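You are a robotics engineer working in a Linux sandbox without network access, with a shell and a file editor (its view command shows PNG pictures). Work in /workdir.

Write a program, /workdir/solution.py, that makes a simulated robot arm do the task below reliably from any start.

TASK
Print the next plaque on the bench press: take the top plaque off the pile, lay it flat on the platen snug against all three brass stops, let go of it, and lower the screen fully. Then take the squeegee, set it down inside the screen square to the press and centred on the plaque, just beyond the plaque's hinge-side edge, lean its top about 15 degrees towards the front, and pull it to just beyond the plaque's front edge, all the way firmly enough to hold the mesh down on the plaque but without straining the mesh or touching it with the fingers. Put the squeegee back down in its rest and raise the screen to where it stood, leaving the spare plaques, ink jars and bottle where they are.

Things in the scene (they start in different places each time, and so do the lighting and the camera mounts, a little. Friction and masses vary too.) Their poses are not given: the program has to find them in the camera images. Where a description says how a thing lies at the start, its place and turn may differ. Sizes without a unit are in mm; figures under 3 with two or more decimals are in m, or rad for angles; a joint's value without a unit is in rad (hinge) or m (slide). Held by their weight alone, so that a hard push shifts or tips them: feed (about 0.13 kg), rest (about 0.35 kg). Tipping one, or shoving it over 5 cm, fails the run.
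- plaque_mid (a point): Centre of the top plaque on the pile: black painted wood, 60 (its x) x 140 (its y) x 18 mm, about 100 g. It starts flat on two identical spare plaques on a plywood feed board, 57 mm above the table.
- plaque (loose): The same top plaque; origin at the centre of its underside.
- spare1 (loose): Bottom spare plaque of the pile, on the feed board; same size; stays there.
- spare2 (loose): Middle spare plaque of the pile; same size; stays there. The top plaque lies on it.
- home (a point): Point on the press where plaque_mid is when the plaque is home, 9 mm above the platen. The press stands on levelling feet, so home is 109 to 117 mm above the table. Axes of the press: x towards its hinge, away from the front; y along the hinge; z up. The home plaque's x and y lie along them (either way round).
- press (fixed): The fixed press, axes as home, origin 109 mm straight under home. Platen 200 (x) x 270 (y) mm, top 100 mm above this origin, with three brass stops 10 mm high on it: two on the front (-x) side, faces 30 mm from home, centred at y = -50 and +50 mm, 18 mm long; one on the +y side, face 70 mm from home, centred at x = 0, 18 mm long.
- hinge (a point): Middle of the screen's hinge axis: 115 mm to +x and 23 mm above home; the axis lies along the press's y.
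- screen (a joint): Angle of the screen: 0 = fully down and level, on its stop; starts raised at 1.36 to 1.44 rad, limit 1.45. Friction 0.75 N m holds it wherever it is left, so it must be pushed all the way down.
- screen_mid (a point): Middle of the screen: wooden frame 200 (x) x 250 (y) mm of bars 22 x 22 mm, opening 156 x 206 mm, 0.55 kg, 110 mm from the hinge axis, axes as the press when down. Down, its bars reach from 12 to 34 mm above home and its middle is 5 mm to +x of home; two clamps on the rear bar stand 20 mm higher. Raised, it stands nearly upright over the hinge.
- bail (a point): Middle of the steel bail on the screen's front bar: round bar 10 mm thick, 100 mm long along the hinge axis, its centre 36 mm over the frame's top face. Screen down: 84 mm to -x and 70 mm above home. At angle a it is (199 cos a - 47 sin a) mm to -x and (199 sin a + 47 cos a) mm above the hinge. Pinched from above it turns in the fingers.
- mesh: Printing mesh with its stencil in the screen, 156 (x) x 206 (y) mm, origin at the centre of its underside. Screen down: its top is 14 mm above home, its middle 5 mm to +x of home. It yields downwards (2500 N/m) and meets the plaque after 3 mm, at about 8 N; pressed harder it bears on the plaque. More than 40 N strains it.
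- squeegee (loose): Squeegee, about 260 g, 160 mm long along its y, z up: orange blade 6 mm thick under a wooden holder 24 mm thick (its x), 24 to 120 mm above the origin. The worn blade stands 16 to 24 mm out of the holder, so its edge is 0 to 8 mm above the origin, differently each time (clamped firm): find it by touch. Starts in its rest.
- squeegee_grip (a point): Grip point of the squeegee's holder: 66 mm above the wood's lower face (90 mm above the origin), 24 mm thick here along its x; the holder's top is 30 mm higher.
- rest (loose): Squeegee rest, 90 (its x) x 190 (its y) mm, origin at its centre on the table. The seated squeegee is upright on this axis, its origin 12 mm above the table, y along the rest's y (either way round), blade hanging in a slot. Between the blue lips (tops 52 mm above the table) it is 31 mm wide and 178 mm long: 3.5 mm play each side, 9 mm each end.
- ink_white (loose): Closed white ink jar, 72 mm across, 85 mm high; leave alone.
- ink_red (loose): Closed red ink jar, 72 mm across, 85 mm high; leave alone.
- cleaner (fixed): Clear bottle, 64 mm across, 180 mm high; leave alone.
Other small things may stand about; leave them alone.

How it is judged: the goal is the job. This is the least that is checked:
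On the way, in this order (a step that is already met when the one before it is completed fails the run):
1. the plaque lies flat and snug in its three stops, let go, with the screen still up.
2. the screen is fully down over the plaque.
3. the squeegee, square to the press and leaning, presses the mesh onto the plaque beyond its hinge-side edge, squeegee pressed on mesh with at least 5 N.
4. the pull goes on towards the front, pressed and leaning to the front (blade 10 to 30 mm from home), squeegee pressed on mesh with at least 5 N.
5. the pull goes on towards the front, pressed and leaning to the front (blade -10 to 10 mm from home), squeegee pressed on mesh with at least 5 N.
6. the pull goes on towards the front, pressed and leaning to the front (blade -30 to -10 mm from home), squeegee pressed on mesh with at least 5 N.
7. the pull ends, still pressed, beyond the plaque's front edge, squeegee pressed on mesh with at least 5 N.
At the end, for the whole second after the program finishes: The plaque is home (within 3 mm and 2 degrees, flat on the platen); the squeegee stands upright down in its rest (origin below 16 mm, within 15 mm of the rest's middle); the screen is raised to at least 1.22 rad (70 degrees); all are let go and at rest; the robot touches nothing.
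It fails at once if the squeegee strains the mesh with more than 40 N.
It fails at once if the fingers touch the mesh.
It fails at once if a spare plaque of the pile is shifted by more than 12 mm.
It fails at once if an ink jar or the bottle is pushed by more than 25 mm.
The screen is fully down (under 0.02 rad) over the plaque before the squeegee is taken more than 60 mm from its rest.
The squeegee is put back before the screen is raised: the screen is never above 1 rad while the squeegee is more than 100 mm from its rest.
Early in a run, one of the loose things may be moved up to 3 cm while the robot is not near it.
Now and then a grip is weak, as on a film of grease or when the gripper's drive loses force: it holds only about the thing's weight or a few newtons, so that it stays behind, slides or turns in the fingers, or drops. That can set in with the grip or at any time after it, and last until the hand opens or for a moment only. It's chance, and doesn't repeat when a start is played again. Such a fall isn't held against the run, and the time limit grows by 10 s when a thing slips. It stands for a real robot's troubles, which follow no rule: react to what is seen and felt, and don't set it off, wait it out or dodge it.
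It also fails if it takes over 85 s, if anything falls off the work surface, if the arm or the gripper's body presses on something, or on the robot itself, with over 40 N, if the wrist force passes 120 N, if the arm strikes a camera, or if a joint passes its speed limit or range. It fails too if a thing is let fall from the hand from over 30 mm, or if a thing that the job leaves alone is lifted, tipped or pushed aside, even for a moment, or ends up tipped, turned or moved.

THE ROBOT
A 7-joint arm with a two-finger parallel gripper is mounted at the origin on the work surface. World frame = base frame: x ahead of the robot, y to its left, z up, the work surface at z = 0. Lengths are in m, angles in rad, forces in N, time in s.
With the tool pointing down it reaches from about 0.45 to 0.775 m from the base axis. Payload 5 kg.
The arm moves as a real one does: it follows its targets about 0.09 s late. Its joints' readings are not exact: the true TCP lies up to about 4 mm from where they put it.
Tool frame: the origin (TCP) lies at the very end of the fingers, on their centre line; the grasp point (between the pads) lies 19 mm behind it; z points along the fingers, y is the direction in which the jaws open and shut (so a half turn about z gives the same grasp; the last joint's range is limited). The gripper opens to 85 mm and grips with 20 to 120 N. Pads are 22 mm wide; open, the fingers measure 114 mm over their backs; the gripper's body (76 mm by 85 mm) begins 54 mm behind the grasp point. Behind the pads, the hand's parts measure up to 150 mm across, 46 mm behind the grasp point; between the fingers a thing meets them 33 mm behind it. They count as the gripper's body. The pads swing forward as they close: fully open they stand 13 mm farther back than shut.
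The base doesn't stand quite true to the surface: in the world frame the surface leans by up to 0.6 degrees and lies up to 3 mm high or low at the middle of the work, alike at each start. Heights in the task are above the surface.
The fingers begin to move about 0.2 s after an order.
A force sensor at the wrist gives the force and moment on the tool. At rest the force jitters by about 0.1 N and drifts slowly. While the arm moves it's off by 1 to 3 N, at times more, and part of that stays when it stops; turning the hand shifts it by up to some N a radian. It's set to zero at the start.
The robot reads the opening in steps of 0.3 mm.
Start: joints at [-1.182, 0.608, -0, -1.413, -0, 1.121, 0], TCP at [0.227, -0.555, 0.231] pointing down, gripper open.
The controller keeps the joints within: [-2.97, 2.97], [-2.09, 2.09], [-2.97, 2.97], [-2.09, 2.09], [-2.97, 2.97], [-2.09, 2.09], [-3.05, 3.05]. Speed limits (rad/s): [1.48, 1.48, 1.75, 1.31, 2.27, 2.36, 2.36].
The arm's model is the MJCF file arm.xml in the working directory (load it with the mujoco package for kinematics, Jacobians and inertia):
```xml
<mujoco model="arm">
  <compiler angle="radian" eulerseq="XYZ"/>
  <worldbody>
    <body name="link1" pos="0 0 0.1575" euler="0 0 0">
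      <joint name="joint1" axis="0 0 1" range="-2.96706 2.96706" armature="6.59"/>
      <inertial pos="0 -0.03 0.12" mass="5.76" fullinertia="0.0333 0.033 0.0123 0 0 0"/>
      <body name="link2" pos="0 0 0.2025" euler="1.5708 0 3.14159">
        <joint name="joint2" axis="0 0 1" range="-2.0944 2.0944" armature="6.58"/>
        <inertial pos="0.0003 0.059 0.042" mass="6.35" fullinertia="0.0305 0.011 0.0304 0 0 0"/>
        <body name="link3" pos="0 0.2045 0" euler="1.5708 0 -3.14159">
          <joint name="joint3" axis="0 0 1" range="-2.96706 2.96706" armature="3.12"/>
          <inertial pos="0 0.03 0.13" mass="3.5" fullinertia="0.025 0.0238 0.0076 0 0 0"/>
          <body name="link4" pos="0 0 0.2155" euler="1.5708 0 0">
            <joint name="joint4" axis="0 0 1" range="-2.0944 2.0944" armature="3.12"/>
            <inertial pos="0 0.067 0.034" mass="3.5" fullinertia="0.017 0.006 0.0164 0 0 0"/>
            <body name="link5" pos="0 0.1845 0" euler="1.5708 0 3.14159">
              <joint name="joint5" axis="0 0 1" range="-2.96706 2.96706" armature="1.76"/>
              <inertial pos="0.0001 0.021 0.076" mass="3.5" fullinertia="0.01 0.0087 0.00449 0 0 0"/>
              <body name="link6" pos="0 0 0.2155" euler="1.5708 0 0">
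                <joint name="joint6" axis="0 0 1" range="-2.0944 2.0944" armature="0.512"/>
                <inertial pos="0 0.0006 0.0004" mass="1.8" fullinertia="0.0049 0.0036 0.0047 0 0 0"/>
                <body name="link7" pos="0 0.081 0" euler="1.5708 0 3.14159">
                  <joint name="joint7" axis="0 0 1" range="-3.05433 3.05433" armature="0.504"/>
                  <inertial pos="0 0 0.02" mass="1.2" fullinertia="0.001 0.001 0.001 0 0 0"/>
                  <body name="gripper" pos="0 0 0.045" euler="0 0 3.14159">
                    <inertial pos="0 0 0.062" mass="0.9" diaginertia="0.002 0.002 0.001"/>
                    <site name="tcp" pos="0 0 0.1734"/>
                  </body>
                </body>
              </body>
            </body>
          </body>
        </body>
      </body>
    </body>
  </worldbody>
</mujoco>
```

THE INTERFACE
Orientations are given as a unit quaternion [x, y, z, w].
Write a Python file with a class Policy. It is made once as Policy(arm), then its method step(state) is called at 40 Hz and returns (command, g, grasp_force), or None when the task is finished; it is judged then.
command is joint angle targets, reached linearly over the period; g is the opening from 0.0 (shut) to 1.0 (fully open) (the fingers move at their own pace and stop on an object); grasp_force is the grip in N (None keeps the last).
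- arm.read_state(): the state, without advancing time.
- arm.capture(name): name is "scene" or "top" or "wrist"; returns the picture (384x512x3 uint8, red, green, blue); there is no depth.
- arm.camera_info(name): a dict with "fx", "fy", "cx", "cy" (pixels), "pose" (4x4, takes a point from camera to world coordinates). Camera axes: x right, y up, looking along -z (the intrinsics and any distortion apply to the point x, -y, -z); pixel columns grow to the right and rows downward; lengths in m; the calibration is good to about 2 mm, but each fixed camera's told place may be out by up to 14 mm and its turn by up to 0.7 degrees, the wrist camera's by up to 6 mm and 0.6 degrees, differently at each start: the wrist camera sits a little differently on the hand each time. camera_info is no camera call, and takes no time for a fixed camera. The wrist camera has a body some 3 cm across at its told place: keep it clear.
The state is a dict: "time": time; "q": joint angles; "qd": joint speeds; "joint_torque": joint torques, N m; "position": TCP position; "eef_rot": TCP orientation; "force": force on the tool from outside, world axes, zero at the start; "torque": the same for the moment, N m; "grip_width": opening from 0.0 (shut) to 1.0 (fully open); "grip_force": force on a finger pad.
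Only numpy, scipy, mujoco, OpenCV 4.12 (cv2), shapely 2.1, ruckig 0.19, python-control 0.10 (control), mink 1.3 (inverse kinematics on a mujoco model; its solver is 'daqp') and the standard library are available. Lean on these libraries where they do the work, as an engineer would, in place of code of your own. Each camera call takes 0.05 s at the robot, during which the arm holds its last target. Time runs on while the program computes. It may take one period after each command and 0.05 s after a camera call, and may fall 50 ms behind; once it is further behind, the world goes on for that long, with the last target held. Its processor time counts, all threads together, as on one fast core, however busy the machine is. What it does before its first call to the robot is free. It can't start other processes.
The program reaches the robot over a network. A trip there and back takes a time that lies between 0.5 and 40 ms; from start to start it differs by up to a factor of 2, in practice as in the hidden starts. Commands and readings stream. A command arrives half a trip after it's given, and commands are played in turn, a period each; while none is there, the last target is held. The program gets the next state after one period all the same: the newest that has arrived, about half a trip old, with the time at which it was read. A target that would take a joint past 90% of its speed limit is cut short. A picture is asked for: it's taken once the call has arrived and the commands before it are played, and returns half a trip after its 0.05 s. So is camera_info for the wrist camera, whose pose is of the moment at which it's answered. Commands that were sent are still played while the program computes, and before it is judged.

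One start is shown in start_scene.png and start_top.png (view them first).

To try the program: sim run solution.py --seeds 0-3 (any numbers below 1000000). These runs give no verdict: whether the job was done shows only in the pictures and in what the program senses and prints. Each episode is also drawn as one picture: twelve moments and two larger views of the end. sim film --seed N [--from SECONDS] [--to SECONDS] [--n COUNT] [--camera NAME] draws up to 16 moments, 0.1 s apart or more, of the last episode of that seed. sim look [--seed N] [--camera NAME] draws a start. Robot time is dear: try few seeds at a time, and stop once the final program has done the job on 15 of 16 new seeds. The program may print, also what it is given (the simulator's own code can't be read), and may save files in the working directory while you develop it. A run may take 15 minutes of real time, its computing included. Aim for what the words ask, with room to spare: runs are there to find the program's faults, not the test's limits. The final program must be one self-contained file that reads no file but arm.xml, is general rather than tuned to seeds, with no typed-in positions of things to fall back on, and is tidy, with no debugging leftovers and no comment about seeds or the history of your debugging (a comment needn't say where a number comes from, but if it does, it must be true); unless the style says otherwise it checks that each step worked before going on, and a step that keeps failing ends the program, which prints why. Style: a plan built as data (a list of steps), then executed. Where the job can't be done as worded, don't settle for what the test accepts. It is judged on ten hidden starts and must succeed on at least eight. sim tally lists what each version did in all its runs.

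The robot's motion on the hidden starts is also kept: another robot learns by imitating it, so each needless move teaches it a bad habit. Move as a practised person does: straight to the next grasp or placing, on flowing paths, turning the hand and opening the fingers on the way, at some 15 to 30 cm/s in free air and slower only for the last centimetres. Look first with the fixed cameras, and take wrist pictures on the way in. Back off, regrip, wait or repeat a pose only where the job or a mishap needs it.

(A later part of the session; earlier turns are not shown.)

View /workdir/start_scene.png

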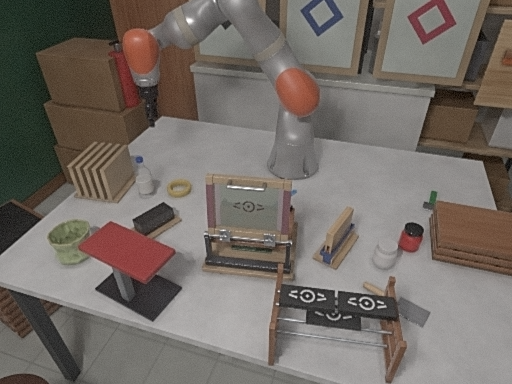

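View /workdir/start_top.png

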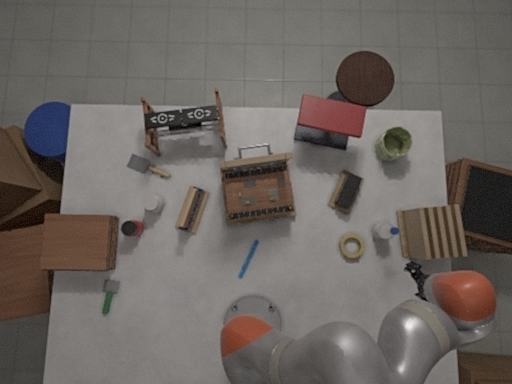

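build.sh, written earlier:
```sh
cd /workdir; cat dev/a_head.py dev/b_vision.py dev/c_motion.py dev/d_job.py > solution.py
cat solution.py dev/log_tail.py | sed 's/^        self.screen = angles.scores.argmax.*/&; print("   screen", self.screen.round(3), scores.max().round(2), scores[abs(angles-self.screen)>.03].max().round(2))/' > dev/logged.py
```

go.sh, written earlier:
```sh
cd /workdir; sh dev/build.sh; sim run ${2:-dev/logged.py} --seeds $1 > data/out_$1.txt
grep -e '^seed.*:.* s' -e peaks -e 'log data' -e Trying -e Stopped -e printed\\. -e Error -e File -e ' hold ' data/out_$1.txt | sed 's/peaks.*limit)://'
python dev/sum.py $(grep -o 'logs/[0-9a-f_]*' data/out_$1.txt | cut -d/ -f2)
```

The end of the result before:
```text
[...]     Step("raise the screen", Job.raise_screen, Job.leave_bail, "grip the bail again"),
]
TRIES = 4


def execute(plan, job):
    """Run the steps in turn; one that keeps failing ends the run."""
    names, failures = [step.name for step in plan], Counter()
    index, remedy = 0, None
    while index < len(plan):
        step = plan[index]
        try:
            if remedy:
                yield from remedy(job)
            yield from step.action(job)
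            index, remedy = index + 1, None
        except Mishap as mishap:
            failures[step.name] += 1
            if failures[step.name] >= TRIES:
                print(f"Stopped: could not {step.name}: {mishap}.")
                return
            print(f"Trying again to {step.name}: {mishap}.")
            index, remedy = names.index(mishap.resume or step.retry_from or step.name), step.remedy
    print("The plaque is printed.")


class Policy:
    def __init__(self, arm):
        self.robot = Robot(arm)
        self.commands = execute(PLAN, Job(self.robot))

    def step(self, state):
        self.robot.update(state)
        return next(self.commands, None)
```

```bash
cd /workdir; cat solution.py
```

```bash
cd /workdir; cat dev/t1.py dev/t2.py dev/go.sh dev/build.sh dev/ed.py; sim tally | tail -40
```

```text
"""Screen-print one plaque on the bench press.

The top camera finds the press, the pile and the squeegee rest roughly; the wrist camera,
calibrated on the fingertips, fits edge models to them on the way in; touch does the rest.
The job is the list PLAN at the end of the file. Poses are 4x4 matrices, units m, rad, N, s.
"""
from collections import Counter, namedtuple
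from itertools import dropwhile

import cv2
import mink
import mujoco
import numpy as np
import ruckig
from scipy import fft
from scipy.optimize import least_squares
from scipy.spatial.transform import Rotation
from shapely import LineString, MultiPoint, Point, box

cv2.setNumThreads(1)
inv, norm = np.linalg.inv, np.linalg.norm

# The robot.
DT = 0.025
JOINT_SPEED = np.array([1.48, 1.48, 1.75, 1.31, 2.27, 2.36, 2.36])
SHOULDER = np.array([0, 0, 0.36])
HAND_LENGTH = 0.2994                # wrist centre to TCP
SENSOR_SETBACK = 0.20               # force sensor to TCP
JAW_SPAN = 0.085
HAND_OUTLINE = [(i * x, j * y, 0) for x, y in ((0.02, 0.075), (0.04, 0.045)) for i in (-1, 1) for j in (-1, 1)]
PAD_CENTRE = (0, 0, -0.012)         # middle of the part of the pads that does the holding

# The things. The press's frame has its origin at home.
PLAQUE = np.array([0.060, 0.140, 0.018])
PILE_HEIGHT = 0.057                 # of the top plaque's centre
HOME_HEIGHT = 0.113
PLATEN_Z = -0.009
HINGE = (0.115, 0, 0.023)
BAIL = np.array([-0.199, 0, 0.047])  # from the hinge, screen down
BAIL_THICKNESS = 0.010
SCREEN_UP = 1.40                    # middle of the range in which the screen starts
HOLDER = np.array([0.024, 0.160, 0.096])
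HOLDER_TOP = 0.120
SEAT_HEIGHT = 0.012
MESH_STIFFNESS = 2500.0

# The work.
FAST, NEAR, TOUCH = 0.28, 0.12, 0.008
STROKE = 0.041                      # the blade goes from +STROKE to -STROKE
MESH_TOUCH, PRINT_FORCE = 4.0, 20.0
SQUEEGEE_SQUEEZE = 110.0
PLAQUE_OPENING = 0.076
BAIL_OPENING = 0.030                # leaves room for a finger between bail and frame


class Mishap(Exception):
    """A step did not work; `resume` names the step to go on from, if not the same one."""

    def __init__(self, why, resume=None):
        super().__init__(why)
        self.resume = resume


class Slack(Mishap):
    """The grip has lost its force, but the thing is still between the fingers."""


def confirm(condition, why, resume=None):
    if not condition:
        raise Mishap(why, resume)


# ---------------------------------------------------------------- geometry

def frame(xyz=(0, 0, 0), rotvec=(0, 0, 0)):
    pose = np.eye(4)
    pose[:3, :3] = cv2.Rodrigues(np.array(rotvec, float))[0]
    pose[:3, 3] = xyz
    return pose


def shift(x=0.0, y=0.0, z=0.0):
    return frame((x, y, z))


def turn(x=0.0, y=0.0, z=0.0):
    return frame(rotvec=(x, y, z))


def apply(pose, points):
    return np.asarray(points) @ pose[:3, :3].T + pose[:3, 3]


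def rotvec_of(pose):
    return Rotation.from_matrix(pose[:3, :3]).as_rotvec()


def yaw_of(pose):
    return np.arctan2(pose[1, 0], pose[0, 0])


def levelled(pose):
    return frame(pose[:3, 3], (0, 0, yaw_of(pose)))


def outward(pose, axis):
    """The pose or its half turn, whichever has the given axis pointing away from the robot."""
    return pose if pose[:2, axis] @ pose[:2, 3] > 0 else pose @ turn(z=np.pi)


def stretch(tool):
    """Distance from shoulder to wrist, which the elbow's range limits to 0.412 .. 0.82."""
    return norm(apply(tool, (0, 0, -HAND_LENGTH)) - SHOULDER)


DOWN = turn(z=np.pi / 2) @ turn(x=np.pi)    # tool over a thing: jaws along its x, camera to its +y


# ---------------------------------------------------------------- vision

# Rough looks from above: rectangles (x, y, width, length, warmth, brightness), painted in order.
PRESS_SKETCH = [(0, 0, .25, .34, .2, 0), (0, 0, .20, .27, 1.1, -.25),
                (-.084, 0, .024, .25, .4, -.55), (.084, 0, .024, .25, .4, -.55)]
PILE_SKETCH = [(0, 0, .16, .24, 0, 0), (0, 0, .10, .18, .6, -.15), (0, 0, .06, .14, 0, -.5)]
REST_SKETCH = [(0, 0, .17, .26, 0, 0), (0, 0, .10, .185, .75, -.2)]

# Points on a model's edges, the edges' directions, and whether each is darker and greyer on its left.
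Edges = namedtuple("Edges", "points tangents dark")


def join(parts):
    return Edges(*map(np.concatenate, zip(*parts)))


def select(edges, keep):
    return Edges(*(column[keep] for column in edges))


def line(a, b, dark=False, gap=0.006):
    a, b = np.array(a, float), np.array(b, float)
    count = max(3, round(norm(b - a) / gap))
    share = (np.arange(count)[:, None] + 1) / (count + 1)
    return Edges(a + share * (b - a), np.tile((b - a) / norm(b - a), (count, 1)), np.full(count, dark))


def outline(centre, width, length, dark=False, gaps=(0.004, 0.008)):
    corners = np.array([(-1, -1, 0), (1, -1, 0), (1, 1, 0), (-1, 1, 0)]) * (width / 2, length / 2, 0) + centre
    return join([line(corners[i], corners[(i + 1) % 4], dark, gaps[i % 2]) for i in range(4)])


def unhidden(edges, eye, centre, size):
    """The edge points that an upright box does not hide from the eye."""
    rays = eye - edges.points + 1e-12
    low, high = ((centre + side * np.array(size) / 2 - edges.points) / rays for side in (-1, 1))
    enter, leave = np.minimum(low, high).max(1), np.maximum(low, high).min(1)
    return select(edges, (enter > leave) | (leave < 0.01))


def platen_edges():
    """The platen's rim, and the two black rulers with white ticks that lie on it."""
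    parts = [outline((0, 0, PLATEN_Z), 0.199, 0.270, gaps=(0.004, 0.0105))]
    for x in (-0.084, 0.084):
        ruler = outline((x, 0, PLATEN_Z), 0.024, 0.253, True, (0.004, 0.0105))
        parts.append(select(ruler, abs(ruler.points[:, 0]) < 0.095))    # its outer edge is too like the rim
        for y in np.arange(-5, 6) * 0.0233:
            for side in (-1, 1):
                rim = y + side * 0.0009
                parts.append(line((x - side * 0.012, rim, PLATEN_Z), (x + side * 0.012, rim, PLATEN_Z), True, 0.008))
    return join(parts)


def fingertip_edges():
    """Outline of the open pads in the tool's frame."""
    parts = []
    for a, b in [((-.007, .0425, -.013), (.008, .0425, -.013)),
                 ((-.0105, .0425, -.033), (-.0105, .0425, -.017)),
                 ((.0094, .0430, -.013), (.0094, .0495, -.013))]:
        mirror = np.array([1, -1, 1])
        parts += [line(b, a, True, 0.001), line(a * mirror, b * mirror, True, 0.001)]
    return join(parts)


BEVEL = 0.0004      # rounded edges make a face look this much smaller
PLATEN_EDGES = platen_edges()
RULER_EDGES = select(PLATEN_EDGES, abs(PLATEN_EDGES.points[:, 1]) < 0.11)    # without the bevelled ends
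PLAQUE_EDGES = outline((0, 0, PLAQUE[2] / 2), *PLAQUE[:2] - BEVEL, dark=True)
PLAQUE_FACE = join([outline((0, 0, PLAQUE[2] / 2), *PLAQUE[:2] - inset) for inset in (0.014, 0.04)])
HOLDER_EDGES = outline((0, 0, HOLDER_TOP), *HOLDER[:2] - BEVEL, gaps=(0.002, 0.006))
BAIL_POINTS = BAIL + np.array([(0, y, 0) for y in np.linspace(-0.04, 0.04, 12)]
                              + [(0, y, z) for y in (-0.05, 0.05) for z in np.linspace(-0.03, 0, 6)])


def holder_edges(eye):
    """The edges of the squeegee's holder that face the eye."""
    low = HOLDER_TOP - HOLDER[2]
    corners = (HOLDER[:2] - BEVEL) * (np.array(list(np.ndindex(2, 2))) - 0.5)
    posts = [line((x, y, low), (x, y, HOLDER_TOP)) for x, y in corners]
    top = Edges(HOLDER_EDGES.points, -HOLDER_EDGES.tangents, ~HOLDER_EDGES.dark)     # lighter and warmer inside
    return unhidden(join([top, *posts]), eye, (0, 0, low + HOLDER[2] / 2), HOLDER - 0.0006)


def rest_edges(eye):
    """Base and lips of the rest, as far as the seated squeegee leaves them in view."""
    base = unhidden(outline((0, 0, 0.008), 0.090, 0.190), eye, (0, 0, 0.026), (0.045, 0.192, 0.052))
    both = join([base, outline((0, 0, 0.052), 0.043, 0.190)])
    return unhidden(both, eye, (0, 0, SEAT_HEIGHT + HOLDER_TOP - HOLDER[2] / 2), HOLDER + 0.002)


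def front_bar(eye):
    """Visible long edges of the screen's front bar, and points on the face that it turns to the eye.
    The screen's frame has its origin on the hinge."""
    middle = np.array([BAIL[0], 0, 0])
    edges = join([line(middle + (x, -0.1, z), middle + (x, 0.1, z)) for x in (-0.011, 0.011) for z in (-0.011, 0.011)])
    in_front = middle[0] - eye[0] > eye[2]
    along = np.linspace(-0.09, 0.09, 8) if in_front else np.sign(eye[1]) * np.linspace(0.06, 0.09, 5)   # beside the bail
    face = [(-0.011, y, w) if in_front else (w, y, 0.011) for w in (-0.008, 0, 0.008) for y in along]
    return unhidden(edges, eye, middle, (0.0218, 0.25, 0.0218)), middle + face


class Picture:
    """A camera picture with its calibration, in which things can be located."""

    def __init__(self, image, info, pose):
        self.image, self.pose = image.astype(np.float32), pose
        self.focal = np.array([-info["fx"], info["fy"]])
        self.centre = np.array([info["cx"], info["cy"]])
        self.clear = np.pad(np.ones(np.subtract(image.shape[:2], 6), np.uint8), 3)
        self.channels = cv2.transform(self.image, np.array([[1 / 3, 1 / 3, 1 / 3], [1, 0, -1]]))
        self.slopes = {}

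    def project(self, points):
        local = (points - self.pose[:3, 3]) @ self.pose[:3, :3]
        return self.centre + self.focal * local[..., :2] / local[..., 2:]

    def eye_in(self, pose):
        return (inv(pose) @ self.pose)[:3, 3]

    @staticmethod
    def sample(image, pixels):
        return cv2.remap(image, pixels.astype(np.float32), None, cv2.INTER_LINEAR)

    def ignore(self, pose, size):
        """Leave out the part of the picture that a box covers."""
        corners = (np.array(list(np.ndindex(2, 2, 2))) - 0.5) * size
        hull = cv2.convexHull(self.project(apply(pose, corners)).astype(np.int32))
        cv2.fillConvexPoly(self.clear, hull, 0)

    def spot(self, sketch, height, taken=(), cell=0.006):
        """Pose and score (up to 1) of a sketch's best match in reach, away from (pose, radius) in `taken`."""
        x, y = np.meshgrid(np.arange(160) * cell, (np.arange(256) - 128) * cell, indexing="ij")
        grey, red = np.moveaxis(self.sample(self.channels, self.project(np.dstack([x, y, 0 * x + height]))), 2, 0)
        plan = np.array([2 * red / (grey + 10), 0.5 * np.log(grey + 10)])
        allowed = (np.hypot(x, y) > 0.3) & (np.hypot(x, y) < 0.71) & (x > 0.15)
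        plan -= np.median(plan[:, allowed], axis=1)[:, None, None]
        for pose, radius in taken:
            allowed &= np.hypot(x - pose[0, 3], y - pose[1, 3]) > radius
        spectra = fft.rfft2(np.array([*plan, (plan ** 2).sum(0)]))
        dx, dy = (fft.fftfreq(n, 1 / (n * cell)).astype(np.float32) for n in x.shape)
        best = (-1, None)
        for yaw in np.radians(np.arange(0, 180, 5, dtype=np.float32)):
            u = dx[:, None] * np.cos(yaw) + dy * np.sin(yaw)
            v = dy * np.cos(yaw) - dx[:, None] * np.sin(yaw)
            stamp = np.zeros((3, *x.shape), np.float32)
            for cx, cy, width, length, *colour in sketch:
                stamp[:, (abs(u - cx) < width / 2) & (abs(v - cy) < length / 2)] = np.c_[[*colour, 1]]
            area = stamp[2].sum()
            stamp[:2] -= stamp[2] * stamp[:2].sum((1, 2), keepdims=True) / area
            kernels = fft.rfft2(stamp).conj()
            match, warmth, light, squares = fft.irfft2([(spectra * kernels)[:2].sum(0), *(spectra * kernels[2])])
            score = allowed * 2 * match / (squares - (warmth ** 2 + light ** 2) / area + (stamp[:2] ** 2).sum())
            i = score.argmax()
            if score.flat[i] > best[0]:
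                best = score.flat[i], frame((x.flat[i], y.flat[i], height), (0, 0, yaw))
        return best[::-1]

    def contrast(self, pixels, normals, dark, blur):
        """Relative contrast across edges at pixels shaped (trial, edge point, 2)."""
        if blur not in self.slopes:
            grey, red = cv2.split(cv2.GaussianBlur(self.channels, (0, 0), blur))
            gain = self.clear * np.float32(0.3 * np.hypot(blur, 1))
            layers = (grey, gain / (cv2.blur(grey, (25, 25)) + 10)), (red / (grey + 20), 2 * gain)
            self.slopes[blur] = cv2.merge([cv2.Sobel(layer, -1, dx, 1 - dx) * weight
                                           for dx in (1, 0) for layer, weight in layers])
        slope = self.sample(self.slopes[blur], pixels)
        nx, ny = normals.T.astype(np.float32)
        light, warmth = (slope[..., i] * nx + slope[..., i + 2] * ny for i in (0, 1))
        reverse = np.where(dark, -0.3, -1).astype(np.float32)       # glare can make black paint the lighter side
        return np.sqrt(np.maximum(light, reverse * light) ** 2 + np.maximum(warmth, reverse * warmth) ** 2)

    def trace(self, edges, pose):
        """Pixels of a model's edge points, and the normals to the right of the edges."""
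        pixels = self.project(apply(pose, edges.points))
        along = self.project(apply(pose, edges.points + 1e-4 * edges.tangents)) - pixels
        return pixels, along[:, ::-1] * (-1, 1) / norm(along, axis=1, keepdims=True)

    def in_view(self, pixels):
        return self.sample(self.clear, pixels[None])[0] > 0

    def warmth(self, points):
        """How much redder than blue the picture is at those of the points that are in view."""
        pixels = self.project(points)
        grey, red = self.sample(self.channels, pixels[None])[0, self.in_view(pixels)].T
        return red / (grey + 10)

    def rank(self, edges, poses, reach=0.0, step=0.003, blur=2.2):
        """(score, pose) for each pose at its best shift, by up to `reach` along its x and y; best first."""
        ticks = [np.arange(-span, span + step / 2, step) for span in np.broadcast_to(reach, 2)]
        offsets = np.stack(np.meshgrid(*ticks, 0), -1).reshape(-1, 3)
        ranking = []
        for pose in poses:
            seen = inv(self.pose) @ pose
            x, y, z = np.float32(apply(seen, edges.points).T[:, None]) + np.float32(seen[:3, :3] @ offsets.T)[..., None]
            pixels = cv2.merge([float(c) + float(f) * v / z for c, f, v in zip(self.centre, self.focal, (x, y))])
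            contrast = self.contrast(pixels, self.trace(edges, pose)[1], edges.dark, blur)
            score = (contrast / (contrast + 0.3)).mean(1)
            ranking.append((score.max(), pose @ shift(*offsets[score.argmax()])))
        return sorted(ranking, key=lambda entry: -entry[0])

    def search(self, edges, poses, reach=0.0, step=0.003, blur=2.2):
        return self.rank(edges, poses, reach, step, blur)[0][1]

    def fit(self, edges, guess, spread, radii=(6, 4, 2.5), innermost=False):
        """Fit a model to the nearest edges, or an outline to the innermost ones. `spread` is how far each of the
        pose's six coordinates may be out (0: not at all). Returns the pose and the share of points that agree."""
        spread = np.array(spread, float)
        basis = np.diag(spread)[spread > 0]
        change, dark = np.zeros(len(basis)), edges.dark & (not innermost)

        def posed(change):
            return guess @ frame(*(change @ basis).reshape(2, 3))
< truncated lines 331-883 >
...f.screen = start + (target - start) * progress(t) - creep
            across = self.screen_frame(self.screen)[:3, :3] @ np.c_[BAIL / radius, (0, 1, 0)]
            strain = (robot.force - robot.free_force) @ across
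            give = np.clip(give + 5e-4 * DT * (strain - np.clip(strain, -1.5, 1.5)), -0.012, 0.012)
            return shift(*across @ give) @ self.at_bail(self.screen, 0, np.interp(progress(t), (0, 1), leans))

        def stopped(t):
            nonlocal unloaded
            confirm(robot.holds(BAIL_THICKNESS) and not robot.slack, "the bail slipped")
            if t < duration - 0.2:
                unloaded = 0.8 * unloaded + 0.2 * robot.force
                return False
            return onto_stop and (robot.force - unloaded)[2] > 6

        return (yield from robot.follow(path, duration + onto_stop * 1.8, stopped))

    def lower_screen(self):
        felt = yield from self.swing(0.028, onto_stop=True)
        self.robot.halt(self.press[:3, 2])
        confirm(felt and self.screen < 0.035, "the screen's stop was not felt")
        yield from self.robot.release(0.06)
        self.screen = 0.0

    def raise_screen(self):
        yield from self.swing(self.screen_stood)
        yield from self.leave_bail()
        confirm(abs(self.screen - self.screen_stood) < 0.06, "it is not back where it stood")
        print(f"Screen raised to {self.screen:.2f} rad; it stood at {self.screen_stood:.2f}.")

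    # -- squeegee

    def see_squeegee(self, reach):
        """Locate the rest and the squeegee in it."""
        picture = yield from self.robot.look()
        seated = HOLDER_EDGES._replace(points=HOLDER_EDGES.points + (0, 0, SEAT_HEIGHT))
        rest = self.rest
        for span, swing in ((reach, 0.25), (0.009, 0.05)):
            edges = join([rest_edges(picture.eye_in(rest)), seated])
            rest = picture.search(edges, [rest @ turn(z=a) for a in np.linspace(-swing, swing, 9)], span)
        rest, rest_share = picture.fit(rest_edges(picture.eye_in(rest)), rest, (0.01, 0.01, 0.004, 0, 0, 0.1))
        squeegee, share = picture.locate(HOLDER_EDGES, rest @ shift(z=SEAT_HEIGHT), 0.003, 0,
                                         (0.004, 0.01, 0.002, 0, 0, 0.03))
        if rest_share > 0.35:
            self.rest, self.squeegee = rest, squeegee
        confirm(min(share, rest_share) > 0.55, "the squeegee is not seen in its rest")

    def over_rest(self):
        return self.rest @ shift(y=0.015, z=0.23) @ DOWN

    def find_squeegee(self, reach=0.051):
        robot = self.robot
        robot.opening = 0.06
        rise = np.clip((self.over_rest() - robot.goal)[2, 3], 0, 0.05)
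        yield from robot.move((shift(z=rise) @ robot.goal, FAST), (self.over_rest(), FAST))
        yield from self.see_squeegee(reach)

    def on_mesh(self, x, lean=0.0, depth=0.0, roll=0.0):
        """The tool when the blade's edge is `x` from home and `depth` under the slack mesh's top."""
        edge = self.press @ shift(x, 0, 0.014 - depth + 0.003 * np.sin(lean)) @ turn(x=roll) @ turn(y=-lean)
        return edge @ shift(z=-self.blade) @ self.squeegee_way @ self.hold

    def aloft(self, tool):
        """The pose above `tool` at which the blade passes over the lowered screen and its bail."""
        return shift(z=self.press[2, 3] + 0.088 - (tool @ inv(self.hold))[2, 3]) @ tool

    def over_screen(self, start, end):
        """Legs that take the squeegee up, across and down, swinging out where the elbow needs it."""
        a, b = self.aloft(start), self.aloft(end)
        middle = frame((a + b)[:3, 3] / 2, rotvec_of(b @ inv(a)) / 2) @ turn(*rotvec_of(a))
        out = (apply(middle, (0, 0, -HAND_LENGTH)) - SHOULDER) * (0.46 / stretch(middle) - 1)
        between = [shift(*out) @ middle] if stretch(middle) < 0.42 else []
        return [(pose, FAST) for pose in (a, *between, b, end)]

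    def choose_hold(self):
        self.blade = 0.008
        for slant, offset, lean in SQUEEGEE_HOLDS:
            options = []
            for side in (-1, 1):
                for way in (0, np.pi):
                    self.hold = squeegee_grip(side * np.radians(slant), side * offset / 1000)
                    self.squeegee_way, self.lean = turn(z=way), np.radians(lean)
                    take, end = self.squeegee @ self.hold, self.on_mesh(-STROKE, self.lean, 0.004)
                    poses = take, self.aloft(take), end
                    if all(0.418 < stretch(pose) < 0.805 for pose in poses):
                        options.append((side, norm(rotvec_of(end @ inv(take))), self.hold, self.squeegee_way, poses))
            for *_, self.hold, self.squeegee_way, poses in sorted(options, key=lambda option: option[:2]):
                if all(map(self.robot.reaches, poses)):
                    return
        raise Mishap("no hold on the squeegee reaches both its rest and the end of the pull")

    def grip_squeegee(self):
        robot = self.robot
        self.choose_hold()
        self.chosen_hold, self.blade, robot.opening = self.hold, 0.0, 0.05
        grip = self.squeegee @ self.hold
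        yield from robot.move((shift(z=0.045) @ grip, FAST), (grip, NEAR))
        if not (yield from robot.grip(HOLDER[0], SQUEEGEE_SQUEEZE)):
            missed = not robot.holds(HOLDER[0])
            yield from robot.release(0.05)
            raise Mishap("the fingers have no firm hold", "find the squeegee" if missed else None)

    def squeegee_sits_right(self):
        picture = yield from self.robot.look()
        return self.check_hold(picture, holder_edges(picture.eye_in(self.robot.tool @ inv(self.hold))), 0.0065)

    def carry_squeegee(self):
        robot = self.robot
        legs = self.over_screen(robot.goal, self.on_mesh(STROKE, depth=-0.04 if off_centre(self.hold) else -0.028))
        if not (yield from self.carry(robot.goal, legs, HOLDER[0], "squeegee", "find the squeegee")):
            yield from robot.release(0.06)
            raise Mishap("the grip went slack", "find the squeegee")

    def regrip_on_mesh(self):
        """Renew the chosen hold while the squeegee stands on its blade, kept upright by the eased fingers."""
        robot = self.robot
        standing = self.press @ shift(*(inv(self.press) @ robot.goal @ inv(self.hold))[:2, 3], 0.013) @ self.squeegee_way
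        self.hold, self.blade = self.chosen_hold, 0.0
        for play in (0.007, 0.012, 0.018):
            yield from robot.release(HOLDER[0] + play)
            yield from robot.wait(0.15)
            picture = yield from robot.look()
            edges = holder_edges(picture.eye_in(standing))
            guess = picture.search(edges, [standing @ shift(z=z) for z in np.arange(-3, 4) * 0.002],
                                   (play / 2 + 0.001, 0.02), 0.0007, 1.2)
            seen, share = picture.fit(edges, guess, (0.002, 0.003, 0.002, 0, 0, 0.03))
            offset = (inv(standing) @ seen)[:3, 3] * (0, 1, 1) * (share > 0.5)
            yield from robot.move((standing @ shift(*offset) @ self.hold, NEAR))
            if (yield from robot.grip(HOLDER[0], SQUEEGEE_SQUEEZE)):
                return
        raise Mishap("the squeegee cannot be gripped again", "find the squeegee")

    def set_blade(self):
        """Find the worn blade's edge by touching the mesh with it."""
        robot = self.robot
        sits_right = yield from self.squeegee_sits_right()
        self.blade, self.unloaded = 0.0, (robot.force, robot.moment)
        touched = yield from robot.touch(
            (self.on_mesh(STROKE, depth=-0.022), NEAR), (self.on_mesh(STROKE, depth=0.02), 0.02),
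            force=MESH_TOUCH, watch=self.holding(HOLDER[0], "squeegee", "find the squeegee"))
        self.blade = (self.on_mesh(STROKE, depth=MESH_TOUCH / MESH_STIFFNESS) - robot.goal)[2, 3]
        if not (touched and sits_right and abs(self.blade - 0.002) < 0.011) or robot.slack:
            yield from self.start_over("the squeegee slipped in the fingers")

    def start_over(self, why):
        yield from self.regrip_on_mesh()
        yield from self.robot.move((shift(z=0.015) @ self.robot.goal, NEAR), (self.on_mesh(STROKE, depth=-0.025), NEAR))
        raise Mishap(why, "set the blade down")

    def imbalance(self):
        """Moment about the blade's middle, as when one end bears harder than the other."""
        robot, (force, moment) = self.robot, self.unloaded
        lever = apply(robot.tool, (0, 0, -SENSOR_SETBACK)) - (robot.tool @ inv(self.hold))[:3, 3]
        return robot.moment - moment + np.cross(lever, robot.force - force)

    def pull(self):
        """Lean the squeegee about its edge while pressing harder, then pull at an even force."""
        robot = self.robot
        leaning, lean_time, _ = profile(0, 3 * self.lean, NEAR)
        pulling, pull_time, _ = profile(2 * STROKE, 0, 0.06)
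        x, depth, roll, forces = STROKE, MESH_TOUCH / MESH_STIFFNESS, 0.0, []

        def force():
            return (robot.force - self.unloaded[0])[2]

        def imbalance():
            return self.imbalance() @ self.press[:3, 0]

        def press_down(t):
            nonlocal depth, roll
            roll += DT * 0.035 * imbalance()
            depth += DT * (0.8e-4 * (PRINT_FORCE - force()) + 8e-4 * max(0, 8 - force()))
            return self.on_mesh(x, self.lean * leaning(t), depth, roll)

        def stroke(t):
            nonlocal x, depth, roll
            roll += DT * 0.01 * imbalance()
            flex = 0.005 * (t < 0.11)       # the drag bends the grip, which would lift the blade
            depth += DT * (1.8e-4 * (PRINT_FORCE - force()) + flex)
            x = STROKE * (1 - 2 * pulling(t))
            forces.append(force())
            return self.on_mesh(x, self.lean, depth, roll)

        def firm():
            confirm(robot.holds(HOLDER[0]) and not robot.slack and depth < 0.009, "the squeegee slipped in the fingers")
            return force() > 8.5

        def ready(t):
            return firm() and t > lean_time and force() > PRINT_FORCE - 4 and abs(imbalance()) < 0.045 * force()

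        try:
            yield from robot.follow(press_down, lean_time + 2.5, ready)
            yield from robot.follow(stroke, pull_time + 0.1, lambda t: confirm(firm(), "the mesh was not held down"))
        except Mishap as mishap:
            yield from robot.move((self.on_mesh(x, depth=0.001), NEAR))
            yield from self.start_over(str(mishap))
        print(f"Pulled with {min(forces):.0f} to {max(forces):.0f} N, leaning {np.degrees(self.lean):.1f} degrees.")

    def carry_squeegee_back(self):
        standing, self.slackened = self.on_mesh(-STROKE), False
        legs = [(shift(z=0.004) @ standing, NEAR), *self.over_screen(standing, shift(z=0.075) @ self.seat())]
        if not (yield from self.carry(standing, legs, HOLDER[0], "squeegee", "check the squeegee")):
            yield from self.regrip_on_mesh()
            raise Mishap("the grip went slack")

    def seat(self):
        """The tool when the squeegee stands in the middle of its rest."""
        return shift(*(self.rest - self.squeegee)[:2, 3]) @ self.squeegee @ self.hold

    def seat_squeegee(self):
        """Lower the squeegee into its rest by touch, since it may have slid in the fingers."""
        robot = self.robot
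        if self.slackened and off_centre(self.hold):
            self.slackened = False
            yield from self.squeegee_sits_right()
        seat, self.unloaded = self.seat(), (robot.force, robot.moment)
        legs = [(shift(z=z) @ seat, speed) for z, speed in ((0.05, NEAR), (0.024, 0.06), (0.003, 0.028), (-0.03, TOUCH))]
        yield from robot.touch(*legs, force=4.0, watch=self.holding(HOLDER[0], "squeegee", "check the squeegee"))
        if (robot.goal - seat)[2, 3] > 0.027:       # one end stands on a lip: go up, and away from that end
            self.hold = shift(y=-0.007 * np.sign(self.imbalance() @ self.rest[:3, 0])) @ self.hold
            yield from robot.move((shift(z=0.07) @ seat, NEAR), (shift(z=0.07) @ self.seat(), NEAR))
            raise Mishap("it caught on its rest")
        yield from robot.release(0.06)

    def check_squeegee(self):
        yield from self.find_squeegee(reach=0.009)
        self.bail_way = turn(z=np.pi * ((inv(self.press) @ self.rest)[1, 1] < 0))
        offset = (inv(self.rest) @ self.squeegee)[:3, 3]
        if norm(offset[:2]) > 0.012 or offset[2] > SEAT_HEIGHT + 0.007:
            yield from self.grip_squeegee()
            yield from self.robot.move((shift(z=0.05) @ self.robot.goal, NEAR))
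            raise Mishap("it is not down in its rest", "seat the squeegee")


# After a mishap the step's remedy is run, if it has one, and the plan goes on from the step named
# by the mishap, or else by `retry_from`, or else from the step itself.
Step = namedtuple("Step", "name action remedy retry_from", defaults=(None, None))

PLAN = [
    Step("survey the bench", Job.survey),
    Step("find the plaque", Job.find_plaque),
    Step("grip the plaque", Job.grip_plaque),
    Step("carry the plaque", Job.carry_plaque),
    Step("find the press", Job.find_press),
    Step("seat the plaque", Job.seat_plaque),
    Step("check the plaque", Job.check_plaque),
    Step("find the bail", Job.find_bail),
    Step("grip the bail", Job.grip_bail, Job.leave_bail),
    Step("lower the screen", Job.lower_screen, Job.leave_bail, "grip the bail"),
    Step("find the squeegee", Job.find_squeegee),
    Step("grip the squeegee", Job.grip_squeegee),
    Step("carry the squeegee", Job.carry_squeegee),
    Step("set the blade down", Job.set_blade),
    Step("pull the squeegee", Job.pull),
    Step("carry the squeegee back", Job.carry_squeegee_back),
    Step("seat the squeegee", Job.seat_squeegee),
    Step("check the squeegee", Job.check_squeegee),
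    Step("grip the bail again", Job.grip_bail, Job.leave_bail),
    Step("raise the screen", Job.raise_screen, Job.leave_bail, "grip the bail again"),
]
TRIES = 4


def execute(plan, job):
    """Run the steps in turn; one that keeps failing ends the run."""
    names, failures = [step.name for step in plan], Counter()
    index, remedy = 0, None
    while index < len(plan):
        step = plan[index]
        try:
            if remedy:
                yield from remedy(job)
            yield from step.action(job)
            index, remedy = index + 1, None
        except Mishap as mishap:
            failures[step.name] += 1
            if failures[step.name] >= TRIES:
                print(f"Stopped: could not {step.name}: {mishap}.")
                return
            print(f"Trying again to {step.name}: {mishap}.")
            index, remedy = names.index(mishap.resume or step.retry_from or step.name), step.remedy
    print("The plaque is printed.")


class Policy:
    def __init__(self, arm):
        self.robot = Robot(arm)
        self.commands = execute(PLAN, Job(self.robot))

    def step(self, state):
        self.robot.update(state)
        return next(self.commands, None)
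```

```text
import sys,pickle,glob,time; sys.path.insert(0,'dev')
from vis import *
def draw(p,items,s=2):
    im=cv2.resize(p.image[...,::-1].astype('u1'),None,fx=s,fy=s,interpolation=2)
    for e,pose in items:
        for u in p.trace(e,pose)[0]: cv2.circle(im,tuple(int(v) for v in ((u+.5)*s-.5)*16),20,(0,255,0),-1,cv2.LINE_AA,4)
    return im
def calib(im,c,st):
    T=frame(st['position'],Rotation.from_quat(st['eef_rot']).as_rotvec()); m=inv(T)@c['pose']
    p=Picture(im,c,m); e=fingertip_edges()
    h,q=p.fit(e,p.search(e,[shift(z=z) for z in(-.005,0,.005)],.011,.001),[.005,.005,.005,0,0,.01])
    return inv(h)@m,h,q,draw(p,[(e,h)])
if __name__=='__main__':
  L=[];ims=[]
  for f in [f'data/cap{k}.pkl' for k in range(12)]+sorted(glob.glob('data/looks/*.pkl')):
    d=pickle.load(open(f,'rb')); im,c=d['top']; t=time.time(); p=Picture(im,c,c['pose'])
    a,sa=p.spot(PRESS_SKETCH,.104); b,sb=p.spot(PILE_SKETCH,.066,[(a,.17)]); r,sr=p.spot(REST_SKETCH,.06,[(a,.17),(b,.12)])
    _,s2=p.spot(PILE_SKETCH,.066,[(a,.17),(b,.1)]);_,s3=p.spot(REST_SKETCH,.06,[(a,.17),(b,.12),(r,.1)])
    print(f,np.round([sa,p.spot(PRESS_SKETCH,.104,[(a,.2)])[1],sb,s2,sr,s3,time.time()-t],2)); L.append((f,a,b,r))
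    ims.append(draw(p,[(outline((0,0,0),.2,.27,gaps=(.03,.03)),a),(outline((0,0,0),.06,.14,gaps=(.03,.03)),b),(outline((0,0,0),.09,.19,gaps=(.03,.03)),r)],1)[110:300,110:420])
  pickle.dump(L,open('data/layouts.pkl','wb')); ims.append(ims[0])
  cv2.imwrite('pics/m.png',np.vstack([np.hstack(ims[i:i+6]) for i in range(0,72,6)]))
  ims=[]
  for k in range(12):
    d=pickle.load(open(f'data/cap{k}.pkl','rb'));t=time.time(); m,h,q,im=calib(*d['wrist'],d['st']); print((h[:3,3]*1e3).round(1),np.degrees(yaw_of(h)).round(2),q,time.time()-t); ims.append(im[450:,100:900])
  cv2.imwrite('pics/w.png',np.vstack([np.hstack(ims[i:i+2]) for i in range(0,8,2)]))
import sys,pickle,time; sys.path.insert(0,'.')
from solution import *
r=Robot(None); r.update(pickle.load(open('data/cap0.pkl','rb'))['st']); q0=r.q
for f,a,b,c in pickle.load(open('data/layouts.pkl','rb')):
    j=Job(r); j.press=shift(-.008)@outward(a,0)@shift(z=.009); j.rest=shift(-.008)@outward(c,1)@shift(z=-.06); j.squeegee=j.rest@shift(z=.012)
    r.q=q0; r.q=r.solve(j.over_rest(),40); t=time.time()
    try: j.choose_hold(); s=f"slant {-np.degrees(rotvec_of(j.hold@inv(DOWN)))[0]:.0f} e {j.hold[1,3]*1e3:.0f} lean {np.degrees(j.lean):.1f} str {stretch(j.squeegee@j.hold):.3f}"
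    except Mishap: s='NONE'
    if not s.startswith('slant -0') and not s.startswith('slant 0'): print(f,a[:2,3].round(2),round(np.degrees(yaw_of(j.press))),c[:2,3].round(2),round(np.degrees(yaw_of(j.rest))+90),s,round(time.time()-t,2))
print(np.max([[norm(x[:2,3]) for x in l[1:]] for l in pickle.load(open('data/layouts.pkl','rb'))],0))
cd /workdir; sh dev/build.sh; sim run ${2:-dev/logged.py} --seeds $1 > data/out_$1.txt
grep -e '^seed.*:.* s' -e peaks -e 'log data' -e Trying -e Stopped -e printed\\. -e Error -e File -e ' hold ' data/out_$1.txt | sed 's/peaks.*limit)://'
python dev/sum.py $(grep -o 'logs/[0-9a-f_]*' data/out_$1.txt | cut -d/ -f2)
cd /workdir; cat dev/a_head.py dev/b_vision.py dev/c_motion.py dev/d_job.py > solution.py
cat solution.py dev/log_tail.py | sed 's/^        self.screen = angles.scores.argmax.*/&; print("   screen", self.screen.round(3), scores.max().round(2), scores[abs(angles-self.screen)>.03].max().round(2))/' > dev/logged.py
def sub(f,*prs):
    s=open(f).read()
    for a,b in prs:
        assert a in s,a
        s=s.replace(a,b)
    open(f,'w').write(s)
versions 1-6: 16 runs
version 7, dev/logged.py: 3 runs, on seeds 0,11,29; peak wrist force 25 N, highest fall 0 mm, largest shift of a thing to be left alone 0 mm
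version 8, dev/logged.py: 3 runs, on seeds 21,29,58; peak wrist force 77 N, highest fall 1 mm, largest shift of a thing to be left alone 0 mm
version 9, dev/logged.py: 4 runs, on seeds 3,14,18,58; peak wrist force 42 N, highest fall 3 mm, largest shift of a thing to be left alone 0 mm
version 10, dev/drop.py: 1 runs, on seeds 4; peak wrist force 13 N, highest fall 90 mm, largest shift of a thing to be left alone 456 mm
version 11, dev/drop.py: 1 runs, on seeds 5; peak wrist force 139 N, highest fall 32 mm, largest shift of a thing to be left alone 3 mm
version 12, dev/drop.py: 1 runs, on seeds 4; peak wrist force 12 N, highest fall 97 mm, largest shift of a thing to be left alone 11 mm
version 13, dev/drop.py: 1 runs, on seeds 5; peak wrist force 162 N, highest fall 34 mm, largest shift of a thing to be left alone 0 mm
version 14, dev/drop.py: 1 runs, on seeds 6; peak wrist force 22 N, highest fall 45 mm, largest shift of a thing to be left alone 0 mm
version 15, dev/logged.py: 6 runs, on seeds 100-105; peak wrist force 30 N, highest fall 0 mm, largest shift of a thing to be left alone 0 mm
version 16, dev/inj.py: 1 runs, on seeds 7; peak wrist force 0 N, highest fall 0 mm, largest shift of a thing to be left alone 0 mm
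version 17, dev/inj.py: 1 runs, on seeds 7; peak wrist force 68 N, highest fall 1 mm, largest shift of a thing to be left alone 0 mm
version 18, dev/inj.py: 1 runs, on seeds 10; peak wrist force 55 N, highest fall 0 mm, largest shift of a thing to be left alone 0 mm
The program as it stands hasn't run.
```

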